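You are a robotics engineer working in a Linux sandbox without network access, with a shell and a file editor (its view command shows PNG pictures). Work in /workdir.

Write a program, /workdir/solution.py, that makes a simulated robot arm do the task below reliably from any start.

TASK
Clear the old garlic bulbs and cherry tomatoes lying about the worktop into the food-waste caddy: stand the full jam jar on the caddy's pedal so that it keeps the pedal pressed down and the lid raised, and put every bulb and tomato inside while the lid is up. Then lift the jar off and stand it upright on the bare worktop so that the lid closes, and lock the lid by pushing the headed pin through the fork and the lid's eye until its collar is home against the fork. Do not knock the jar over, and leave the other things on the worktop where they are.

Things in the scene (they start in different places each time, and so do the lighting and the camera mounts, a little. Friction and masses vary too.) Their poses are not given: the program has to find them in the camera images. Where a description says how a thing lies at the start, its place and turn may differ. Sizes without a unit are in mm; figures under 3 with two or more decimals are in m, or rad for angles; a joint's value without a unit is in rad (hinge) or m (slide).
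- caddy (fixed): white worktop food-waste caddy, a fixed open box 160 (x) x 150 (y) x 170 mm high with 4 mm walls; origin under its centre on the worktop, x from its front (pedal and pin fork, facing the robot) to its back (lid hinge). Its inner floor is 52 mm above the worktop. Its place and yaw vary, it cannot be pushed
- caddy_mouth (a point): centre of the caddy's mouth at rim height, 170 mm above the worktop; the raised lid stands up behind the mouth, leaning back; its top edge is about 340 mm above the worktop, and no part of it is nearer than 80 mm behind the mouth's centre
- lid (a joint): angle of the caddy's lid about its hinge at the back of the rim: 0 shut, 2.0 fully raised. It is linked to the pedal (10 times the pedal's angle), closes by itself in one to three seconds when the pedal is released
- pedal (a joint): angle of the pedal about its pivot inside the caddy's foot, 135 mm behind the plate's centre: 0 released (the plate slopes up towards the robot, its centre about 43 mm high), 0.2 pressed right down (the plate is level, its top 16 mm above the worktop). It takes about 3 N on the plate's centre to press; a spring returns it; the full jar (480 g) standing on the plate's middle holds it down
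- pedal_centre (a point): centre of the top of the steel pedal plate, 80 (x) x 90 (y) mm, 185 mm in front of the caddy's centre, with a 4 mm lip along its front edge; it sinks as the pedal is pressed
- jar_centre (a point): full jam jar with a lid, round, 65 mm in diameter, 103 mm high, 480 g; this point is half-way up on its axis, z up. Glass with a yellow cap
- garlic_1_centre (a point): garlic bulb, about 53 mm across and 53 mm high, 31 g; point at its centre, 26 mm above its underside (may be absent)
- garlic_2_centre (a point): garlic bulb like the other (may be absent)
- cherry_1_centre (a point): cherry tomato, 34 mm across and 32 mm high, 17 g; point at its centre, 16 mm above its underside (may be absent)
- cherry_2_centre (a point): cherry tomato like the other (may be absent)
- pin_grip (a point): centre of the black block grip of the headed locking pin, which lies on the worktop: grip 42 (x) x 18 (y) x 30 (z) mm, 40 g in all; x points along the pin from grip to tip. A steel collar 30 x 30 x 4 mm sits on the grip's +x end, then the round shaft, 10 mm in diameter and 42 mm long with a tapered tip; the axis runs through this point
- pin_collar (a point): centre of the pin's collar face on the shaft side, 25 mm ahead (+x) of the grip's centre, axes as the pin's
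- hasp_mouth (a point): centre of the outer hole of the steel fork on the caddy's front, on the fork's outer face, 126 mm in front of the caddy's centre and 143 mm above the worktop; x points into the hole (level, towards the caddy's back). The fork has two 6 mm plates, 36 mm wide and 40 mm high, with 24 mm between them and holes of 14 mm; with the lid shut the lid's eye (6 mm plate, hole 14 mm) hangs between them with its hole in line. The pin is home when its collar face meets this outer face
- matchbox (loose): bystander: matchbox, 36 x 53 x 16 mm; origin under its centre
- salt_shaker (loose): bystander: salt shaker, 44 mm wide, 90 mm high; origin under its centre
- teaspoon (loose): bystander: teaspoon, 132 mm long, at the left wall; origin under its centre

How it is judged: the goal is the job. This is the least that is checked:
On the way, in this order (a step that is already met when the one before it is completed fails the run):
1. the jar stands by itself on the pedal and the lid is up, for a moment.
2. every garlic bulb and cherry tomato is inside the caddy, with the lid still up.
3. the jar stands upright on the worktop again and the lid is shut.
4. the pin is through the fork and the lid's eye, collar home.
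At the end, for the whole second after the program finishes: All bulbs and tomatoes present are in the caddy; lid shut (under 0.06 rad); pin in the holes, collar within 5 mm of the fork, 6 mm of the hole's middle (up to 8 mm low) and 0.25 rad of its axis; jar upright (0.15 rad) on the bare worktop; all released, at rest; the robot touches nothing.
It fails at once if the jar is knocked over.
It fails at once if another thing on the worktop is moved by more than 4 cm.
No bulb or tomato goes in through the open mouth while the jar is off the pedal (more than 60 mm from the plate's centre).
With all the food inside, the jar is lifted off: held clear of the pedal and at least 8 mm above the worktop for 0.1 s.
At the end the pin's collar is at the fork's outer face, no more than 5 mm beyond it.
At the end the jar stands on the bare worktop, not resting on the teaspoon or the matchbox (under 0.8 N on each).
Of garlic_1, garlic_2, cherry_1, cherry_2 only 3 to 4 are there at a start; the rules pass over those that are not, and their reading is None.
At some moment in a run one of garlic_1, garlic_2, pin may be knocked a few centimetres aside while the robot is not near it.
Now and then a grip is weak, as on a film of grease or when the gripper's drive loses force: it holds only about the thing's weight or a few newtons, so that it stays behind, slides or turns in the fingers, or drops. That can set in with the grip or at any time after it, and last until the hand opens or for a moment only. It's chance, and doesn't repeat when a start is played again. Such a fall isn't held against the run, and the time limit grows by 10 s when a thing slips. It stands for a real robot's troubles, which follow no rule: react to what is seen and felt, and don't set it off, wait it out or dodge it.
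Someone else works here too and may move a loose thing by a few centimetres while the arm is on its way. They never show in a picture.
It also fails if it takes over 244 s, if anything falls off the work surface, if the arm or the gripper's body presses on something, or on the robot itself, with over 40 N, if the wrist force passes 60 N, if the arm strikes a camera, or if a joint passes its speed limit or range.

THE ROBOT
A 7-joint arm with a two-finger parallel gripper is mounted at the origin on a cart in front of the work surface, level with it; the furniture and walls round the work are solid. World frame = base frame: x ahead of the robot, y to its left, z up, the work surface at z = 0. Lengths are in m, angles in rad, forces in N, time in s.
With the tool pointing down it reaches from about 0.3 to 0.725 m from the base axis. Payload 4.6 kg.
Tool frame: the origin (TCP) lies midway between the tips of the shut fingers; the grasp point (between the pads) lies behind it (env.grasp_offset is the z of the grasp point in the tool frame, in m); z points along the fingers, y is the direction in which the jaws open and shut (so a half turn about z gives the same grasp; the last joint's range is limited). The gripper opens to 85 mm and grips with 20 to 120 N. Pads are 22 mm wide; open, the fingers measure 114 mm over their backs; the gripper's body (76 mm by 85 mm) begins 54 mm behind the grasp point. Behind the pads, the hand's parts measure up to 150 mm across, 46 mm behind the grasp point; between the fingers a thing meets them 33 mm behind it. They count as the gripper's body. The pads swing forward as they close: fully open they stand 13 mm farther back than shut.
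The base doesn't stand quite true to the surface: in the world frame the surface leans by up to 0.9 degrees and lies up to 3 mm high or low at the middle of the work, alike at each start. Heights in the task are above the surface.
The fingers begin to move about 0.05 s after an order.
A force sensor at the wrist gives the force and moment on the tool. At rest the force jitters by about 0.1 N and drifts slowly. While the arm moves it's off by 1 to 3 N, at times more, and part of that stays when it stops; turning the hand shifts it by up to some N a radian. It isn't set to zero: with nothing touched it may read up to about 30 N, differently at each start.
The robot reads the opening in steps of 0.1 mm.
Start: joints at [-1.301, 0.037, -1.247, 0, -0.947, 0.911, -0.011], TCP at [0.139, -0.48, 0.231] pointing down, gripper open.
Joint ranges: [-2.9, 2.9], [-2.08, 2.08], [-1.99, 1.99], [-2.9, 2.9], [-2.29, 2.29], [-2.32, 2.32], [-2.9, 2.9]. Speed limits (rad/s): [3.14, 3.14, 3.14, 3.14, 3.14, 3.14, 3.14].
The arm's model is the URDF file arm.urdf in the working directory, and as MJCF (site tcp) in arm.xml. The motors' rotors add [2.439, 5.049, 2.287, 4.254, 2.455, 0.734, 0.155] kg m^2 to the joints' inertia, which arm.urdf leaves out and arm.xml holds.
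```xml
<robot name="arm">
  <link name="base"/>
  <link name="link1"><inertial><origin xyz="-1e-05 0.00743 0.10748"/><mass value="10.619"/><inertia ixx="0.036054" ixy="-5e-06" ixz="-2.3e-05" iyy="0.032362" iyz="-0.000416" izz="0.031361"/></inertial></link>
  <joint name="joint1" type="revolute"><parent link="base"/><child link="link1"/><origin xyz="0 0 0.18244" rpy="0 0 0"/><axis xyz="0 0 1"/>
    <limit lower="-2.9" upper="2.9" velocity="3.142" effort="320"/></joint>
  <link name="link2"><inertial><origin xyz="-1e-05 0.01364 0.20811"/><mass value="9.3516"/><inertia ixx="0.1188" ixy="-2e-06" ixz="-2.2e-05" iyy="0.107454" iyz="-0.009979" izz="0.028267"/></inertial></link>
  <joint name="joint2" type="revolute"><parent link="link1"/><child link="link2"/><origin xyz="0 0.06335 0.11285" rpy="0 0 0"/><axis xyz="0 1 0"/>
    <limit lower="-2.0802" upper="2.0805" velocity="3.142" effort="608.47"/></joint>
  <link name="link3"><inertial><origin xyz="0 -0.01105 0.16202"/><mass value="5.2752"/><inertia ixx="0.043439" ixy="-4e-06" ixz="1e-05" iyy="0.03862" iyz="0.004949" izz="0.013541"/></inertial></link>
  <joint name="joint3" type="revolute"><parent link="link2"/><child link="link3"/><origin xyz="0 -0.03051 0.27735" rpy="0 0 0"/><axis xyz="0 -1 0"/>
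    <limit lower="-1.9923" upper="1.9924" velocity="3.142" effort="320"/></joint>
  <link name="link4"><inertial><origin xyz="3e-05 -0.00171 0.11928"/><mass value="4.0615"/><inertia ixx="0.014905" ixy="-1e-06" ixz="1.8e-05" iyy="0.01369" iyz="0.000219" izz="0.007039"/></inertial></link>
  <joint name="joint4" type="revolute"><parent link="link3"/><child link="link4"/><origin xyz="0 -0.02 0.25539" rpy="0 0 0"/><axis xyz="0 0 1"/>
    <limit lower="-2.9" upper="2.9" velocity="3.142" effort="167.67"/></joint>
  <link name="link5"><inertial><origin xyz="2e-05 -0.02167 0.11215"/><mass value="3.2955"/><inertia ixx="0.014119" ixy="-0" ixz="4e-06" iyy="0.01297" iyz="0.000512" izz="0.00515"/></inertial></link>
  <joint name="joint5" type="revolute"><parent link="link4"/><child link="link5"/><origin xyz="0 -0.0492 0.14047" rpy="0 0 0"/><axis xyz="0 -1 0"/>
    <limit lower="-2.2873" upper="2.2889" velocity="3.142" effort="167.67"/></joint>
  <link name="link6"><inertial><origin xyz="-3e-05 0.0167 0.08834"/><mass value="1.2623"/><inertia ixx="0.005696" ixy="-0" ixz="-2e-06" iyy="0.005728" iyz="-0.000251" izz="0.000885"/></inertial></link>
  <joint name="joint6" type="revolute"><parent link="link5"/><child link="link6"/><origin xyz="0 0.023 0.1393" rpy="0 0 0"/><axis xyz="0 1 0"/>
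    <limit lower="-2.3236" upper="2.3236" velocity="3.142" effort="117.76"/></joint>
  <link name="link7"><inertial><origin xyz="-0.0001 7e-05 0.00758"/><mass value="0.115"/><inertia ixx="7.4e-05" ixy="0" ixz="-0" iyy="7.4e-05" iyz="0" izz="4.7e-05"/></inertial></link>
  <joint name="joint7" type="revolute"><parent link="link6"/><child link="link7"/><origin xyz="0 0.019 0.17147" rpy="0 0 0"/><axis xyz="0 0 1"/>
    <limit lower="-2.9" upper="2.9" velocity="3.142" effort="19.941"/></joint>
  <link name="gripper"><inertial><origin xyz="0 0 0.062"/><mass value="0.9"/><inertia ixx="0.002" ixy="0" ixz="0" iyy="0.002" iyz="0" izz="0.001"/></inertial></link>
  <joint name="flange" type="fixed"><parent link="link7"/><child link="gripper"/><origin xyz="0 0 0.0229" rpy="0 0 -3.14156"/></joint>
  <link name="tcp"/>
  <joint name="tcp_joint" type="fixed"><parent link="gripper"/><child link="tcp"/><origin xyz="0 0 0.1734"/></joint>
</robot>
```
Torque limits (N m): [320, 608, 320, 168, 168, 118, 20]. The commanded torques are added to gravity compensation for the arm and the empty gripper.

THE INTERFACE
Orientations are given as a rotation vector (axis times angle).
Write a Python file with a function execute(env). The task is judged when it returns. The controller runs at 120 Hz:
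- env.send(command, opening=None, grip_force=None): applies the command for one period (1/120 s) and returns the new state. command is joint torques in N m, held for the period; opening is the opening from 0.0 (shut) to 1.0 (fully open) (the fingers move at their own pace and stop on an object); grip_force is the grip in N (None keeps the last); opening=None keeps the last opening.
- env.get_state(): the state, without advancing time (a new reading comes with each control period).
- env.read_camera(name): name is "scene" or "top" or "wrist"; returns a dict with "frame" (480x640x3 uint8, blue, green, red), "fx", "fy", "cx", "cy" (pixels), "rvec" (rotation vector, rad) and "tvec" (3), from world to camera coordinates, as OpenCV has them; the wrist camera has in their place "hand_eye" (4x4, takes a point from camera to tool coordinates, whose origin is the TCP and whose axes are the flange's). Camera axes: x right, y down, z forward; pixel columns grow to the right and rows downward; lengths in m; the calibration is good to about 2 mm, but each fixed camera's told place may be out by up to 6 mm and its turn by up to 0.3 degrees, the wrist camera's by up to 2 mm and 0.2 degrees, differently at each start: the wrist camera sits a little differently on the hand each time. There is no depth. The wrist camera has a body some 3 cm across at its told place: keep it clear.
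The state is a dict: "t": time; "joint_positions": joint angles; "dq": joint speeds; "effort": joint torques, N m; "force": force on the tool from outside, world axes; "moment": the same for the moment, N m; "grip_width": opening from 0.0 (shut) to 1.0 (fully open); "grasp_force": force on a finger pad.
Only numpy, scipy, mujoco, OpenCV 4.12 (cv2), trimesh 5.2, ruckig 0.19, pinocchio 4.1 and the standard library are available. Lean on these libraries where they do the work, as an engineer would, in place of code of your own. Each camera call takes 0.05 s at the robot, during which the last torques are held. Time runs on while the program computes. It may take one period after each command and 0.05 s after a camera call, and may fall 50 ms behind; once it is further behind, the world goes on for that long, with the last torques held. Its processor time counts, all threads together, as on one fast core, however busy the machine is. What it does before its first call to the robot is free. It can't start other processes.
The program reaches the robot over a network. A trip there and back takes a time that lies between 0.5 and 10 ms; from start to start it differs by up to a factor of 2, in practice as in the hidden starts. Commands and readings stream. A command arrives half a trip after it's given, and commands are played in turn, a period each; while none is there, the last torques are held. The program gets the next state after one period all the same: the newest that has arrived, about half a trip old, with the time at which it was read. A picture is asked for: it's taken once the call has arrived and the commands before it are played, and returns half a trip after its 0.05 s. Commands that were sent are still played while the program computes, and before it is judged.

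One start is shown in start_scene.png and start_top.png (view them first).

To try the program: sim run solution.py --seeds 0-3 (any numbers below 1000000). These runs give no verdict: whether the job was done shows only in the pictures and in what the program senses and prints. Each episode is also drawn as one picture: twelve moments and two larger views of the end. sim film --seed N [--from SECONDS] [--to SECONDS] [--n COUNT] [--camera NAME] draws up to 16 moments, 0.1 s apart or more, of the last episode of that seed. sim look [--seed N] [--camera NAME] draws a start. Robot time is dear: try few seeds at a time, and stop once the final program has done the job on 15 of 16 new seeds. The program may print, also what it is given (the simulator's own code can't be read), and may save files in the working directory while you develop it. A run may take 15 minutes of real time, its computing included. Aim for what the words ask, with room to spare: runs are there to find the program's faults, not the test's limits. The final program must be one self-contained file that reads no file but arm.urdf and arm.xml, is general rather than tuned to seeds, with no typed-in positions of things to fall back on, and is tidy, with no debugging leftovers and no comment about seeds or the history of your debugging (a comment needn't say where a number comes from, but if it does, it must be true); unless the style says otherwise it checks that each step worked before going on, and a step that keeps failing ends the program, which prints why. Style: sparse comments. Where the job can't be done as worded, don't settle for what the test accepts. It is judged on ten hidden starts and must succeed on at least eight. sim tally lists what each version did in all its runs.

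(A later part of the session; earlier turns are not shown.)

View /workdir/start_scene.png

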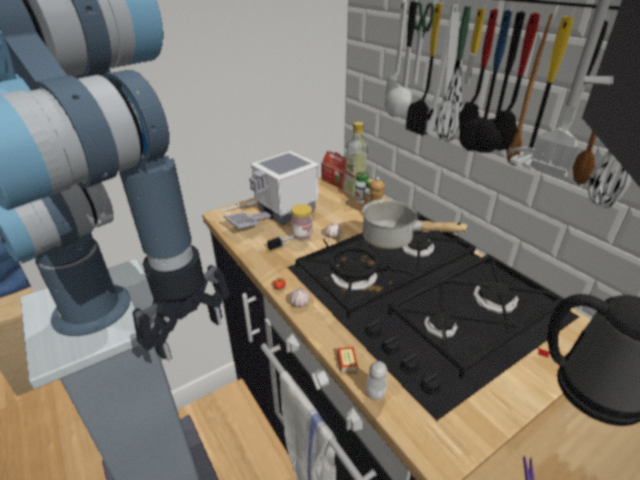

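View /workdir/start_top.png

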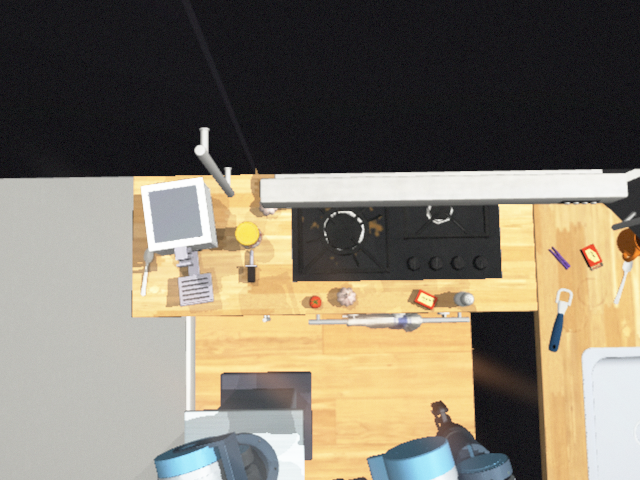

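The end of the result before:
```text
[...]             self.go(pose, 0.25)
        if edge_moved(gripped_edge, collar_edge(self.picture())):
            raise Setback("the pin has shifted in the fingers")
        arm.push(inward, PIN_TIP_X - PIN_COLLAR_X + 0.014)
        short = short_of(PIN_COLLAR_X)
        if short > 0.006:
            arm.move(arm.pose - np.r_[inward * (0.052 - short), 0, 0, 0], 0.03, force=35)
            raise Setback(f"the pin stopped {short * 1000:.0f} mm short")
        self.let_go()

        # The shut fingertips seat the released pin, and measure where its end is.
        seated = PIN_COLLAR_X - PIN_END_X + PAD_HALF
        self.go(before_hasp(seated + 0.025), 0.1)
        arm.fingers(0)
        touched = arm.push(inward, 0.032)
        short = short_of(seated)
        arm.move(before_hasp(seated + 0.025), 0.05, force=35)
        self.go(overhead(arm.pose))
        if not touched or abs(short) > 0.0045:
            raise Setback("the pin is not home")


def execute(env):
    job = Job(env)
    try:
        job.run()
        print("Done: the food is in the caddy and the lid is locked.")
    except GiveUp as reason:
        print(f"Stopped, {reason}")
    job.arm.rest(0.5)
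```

```bash
cd /workdir && md5sum solution.py && time sim run solution.py --seeds 100-103 2>&1 | tail -60
```

```text
1f20612f9519afcf91c00cda96db002e  solution.py
seed 100: ran (129.8 s, 1.99 s of it while the program computed)
  peaks (forces smoothed over 0.04 s; joint_speed as a share of its limit): {'wrist_N': 21.5, 'joint_speed': 0.52}; upsets: ['pin knocked at 7.1 s']
  printed:
    94.8 s, locking the lid: the grip is weak
    104.0 s, locking the lid: the grip went weak
    Done: the food is in the caddy and the lid is locked.
seed 101: ran (142.06 s, 1.82 s of it while the program computed)
  peaks (forces smoothed over 0.04 s; joint_speed as a share of its limit): {'wrist_N': 19.01, 'joint_speed': 0.55}; upsets: ['garlic_1 knocked at 26.4 s']
  printed:
    19.9 s, standing the jar on the pedal: the grip went weak
    Done: the food is in the caddy and the lid is locked.
seed 102: ran (123.33 s, 1.41 s of it while the program computed)
  peaks (forces smoothed over 0.04 s; joint_speed as a share of its limit): {'wrist_N': 16.59, 'joint_speed': 0.52}; upsets: ['jam_jar was moved 26 mm at 3.9 s', 'garlic_2 knocked at 9.4 s']
  printed:
    Done: the food is in the caddy and the lid is locked.
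seed 103: ran (109.48 s, 2.8 s of it while the program computed)
  peaks (forces smoothed over 0.04 s; joint_speed as a share of its limit): {'wrist_N': 18.44, 'joint_speed': 0.52}; upsets: ['jam_jar was moved 18 mm at 4.2 s', 'garlic_2 knocked at 20.3 s']
  printed:
    Done: the food is in the caddy and the lid is locked.
seed 100 drawn, picture: /workdir/pics/film_33_100.png
seed 101 drawn, picture: /workdir/pics/film_33_101.png
seed 102 drawn, picture: /workdir/pics/film_33_102.png
seed 103 drawn, picture: /workdir/pics/film_33_103.png
4 run

real	4m28.428s
user	0m0.036s
sys	0m0.013s
```

View /workdir/pics/film_33_100.png

View /workdir/pics/film_33_101.png

View /workdir/pics/film_33_102.png

View /workdir/pics/film_33_103.png

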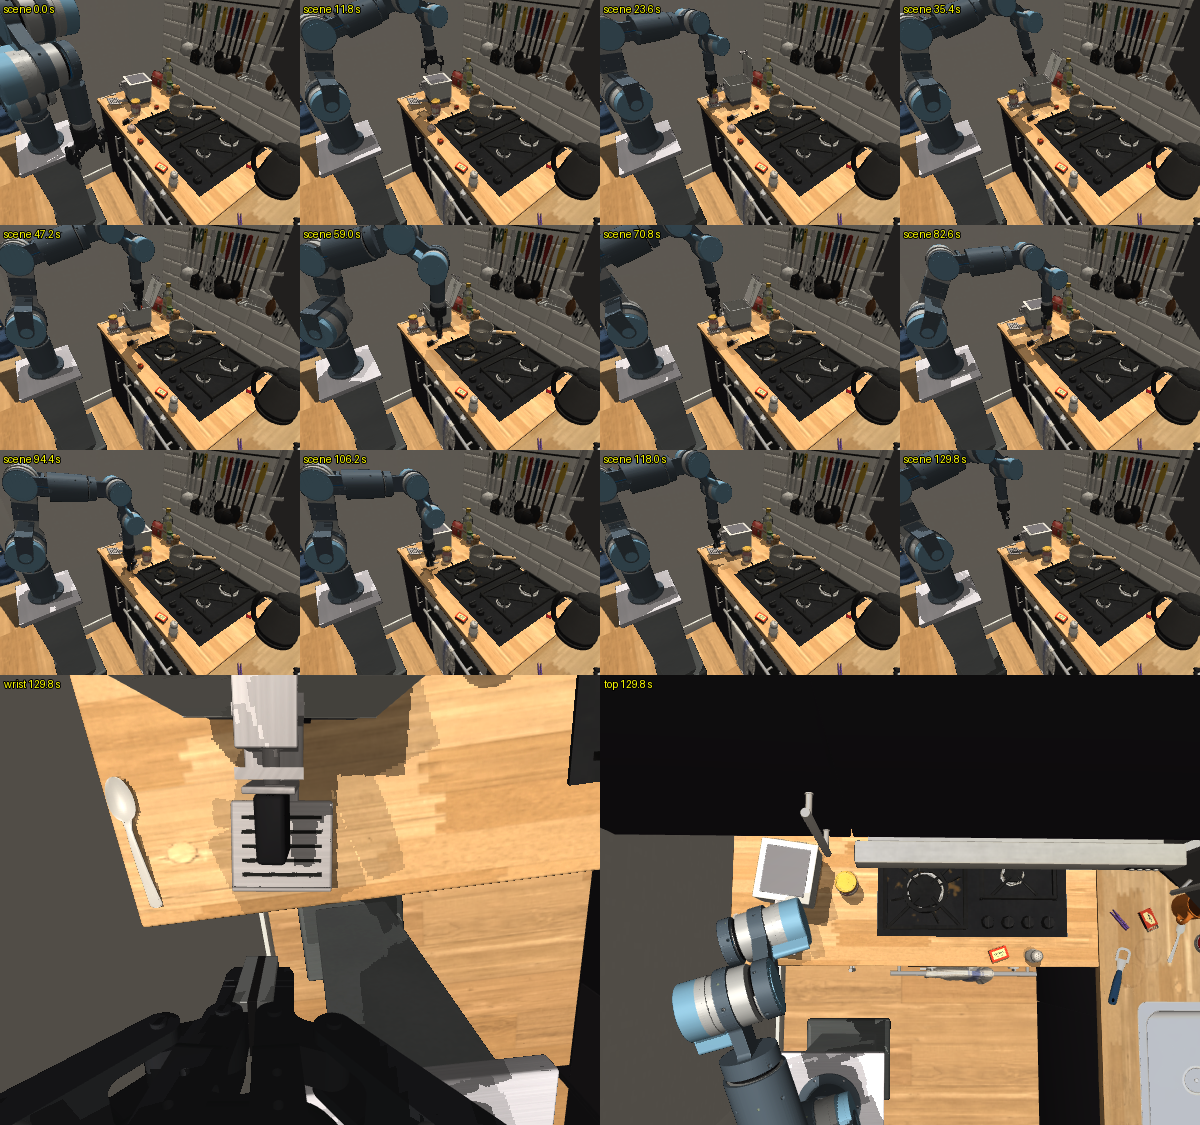

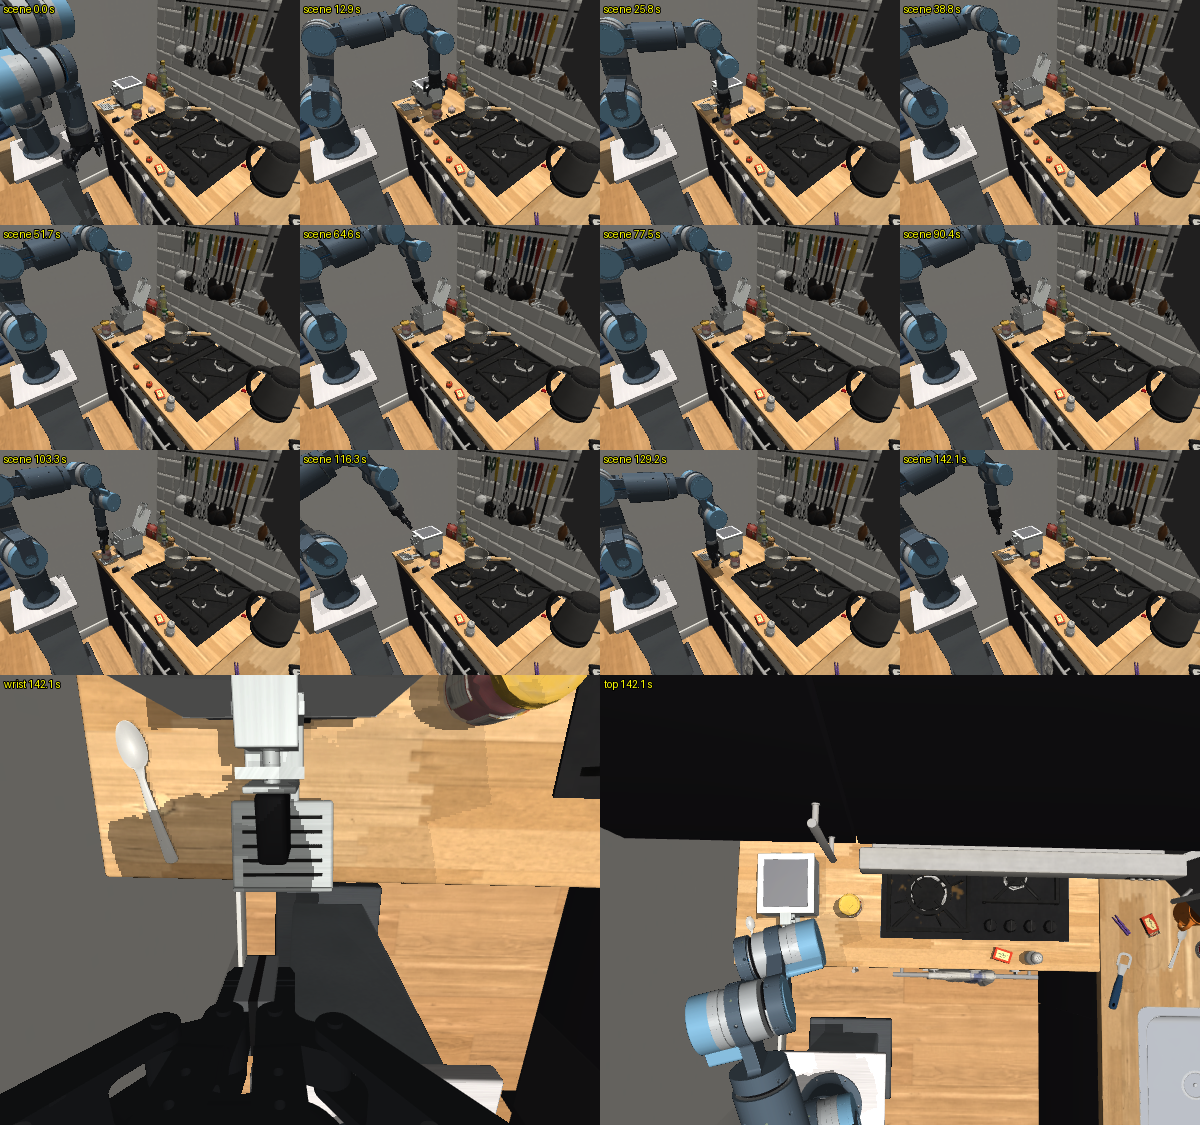

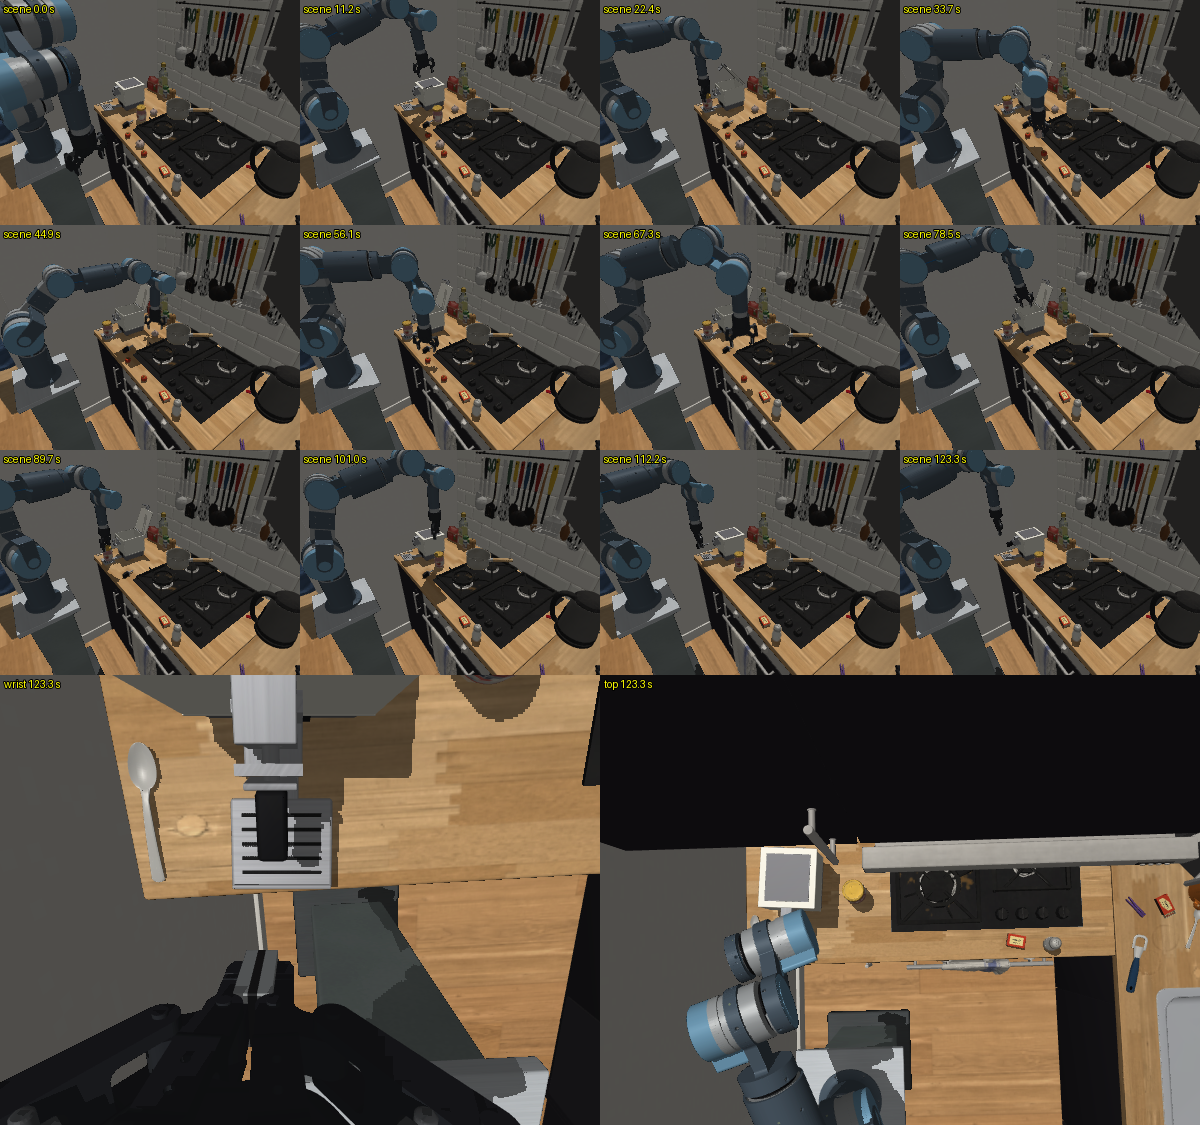

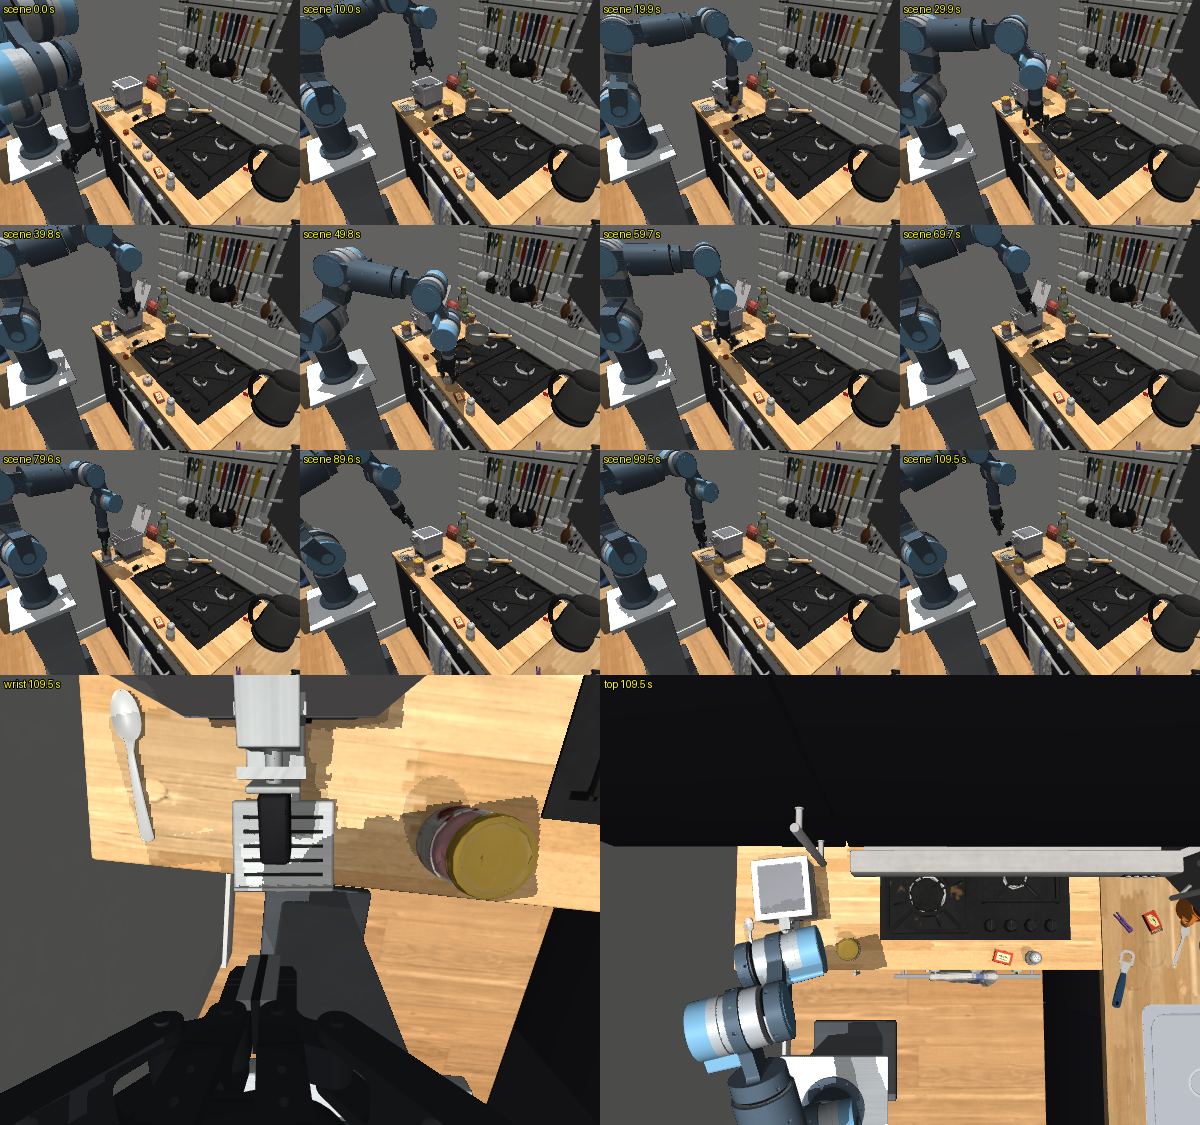

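```bash
cd /workdir && sim run solution.py --seeds 104-107 2>&1 | tail -60
```

```text
seed 104: ran (134.05 s, 2.13 s of it while the program computed)
  peaks (forces smoothed over 0.04 s; joint_speed as a share of its limit): {'wrist_N': 17.74, 'joint_speed': 0.52}; upsets: ['garlic_1 knocked at 25.2 s']
  printed:
    Done: the food is in the caddy and the lid is locked.
seed 105: ran (111.42 s, 1.77 s of it while the program computed)
  peaks (forces smoothed over 0.04 s; joint_speed as a share of its limit): {'wrist_N': 17.15, 'joint_speed': 0.57}; upsets: ['jam_jar was moved 29 mm at 12.9 s', 'garlic_2 knocked at 25.3 s']
  printed:
    Done: the food is in the caddy and the lid is locked.
seed 106: ran (131.92 s, 2.35 s of it while the program computed)
  peaks (forces smoothed over 0.04 s; joint_speed as a share of its limit): {'wrist_N': 21.4, 'joint_speed': 0.58}; upsets: ['garlic_1 knocked at 39.2 s']
  printed:
    93.0 s, taking the jar off the pedal: the grip is weak
    Done: the food is in the caddy and the lid is locked.
seed 107: ran (145.07 s, 2.5 s of it while the program computed)
  peaks (forces smoothed over 0.04 s; joint_speed as a share of its limit): {'wrist_N': 16.94, 'joint_speed': 0.51}; upsets: ['garlic_2 knocked at 47.9 s']
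  printed:
    18.4 s, standing the jar on the pedal: the grip went weak
    123.3 s, locking the lid: the grip is weak
    Done: the food is in the caddy and the lid is locked.
seed 104 drawn, picture: /workdir/pics/film_37_104.png
seed 105 drawn, picture: /workdir/pics/film_37_105.png
seed 106 drawn, picture: /workdir/pics/film_37_106.png
seed 107 drawn, picture: /workdir/pics/film_37_107.png
4 run
```

View /workdir/pics/film_37_104.png

View /workdir/pics/film_37_105.png

View /workdir/pics/film_37_106.png

View /workdir/pics/film_37_107.png

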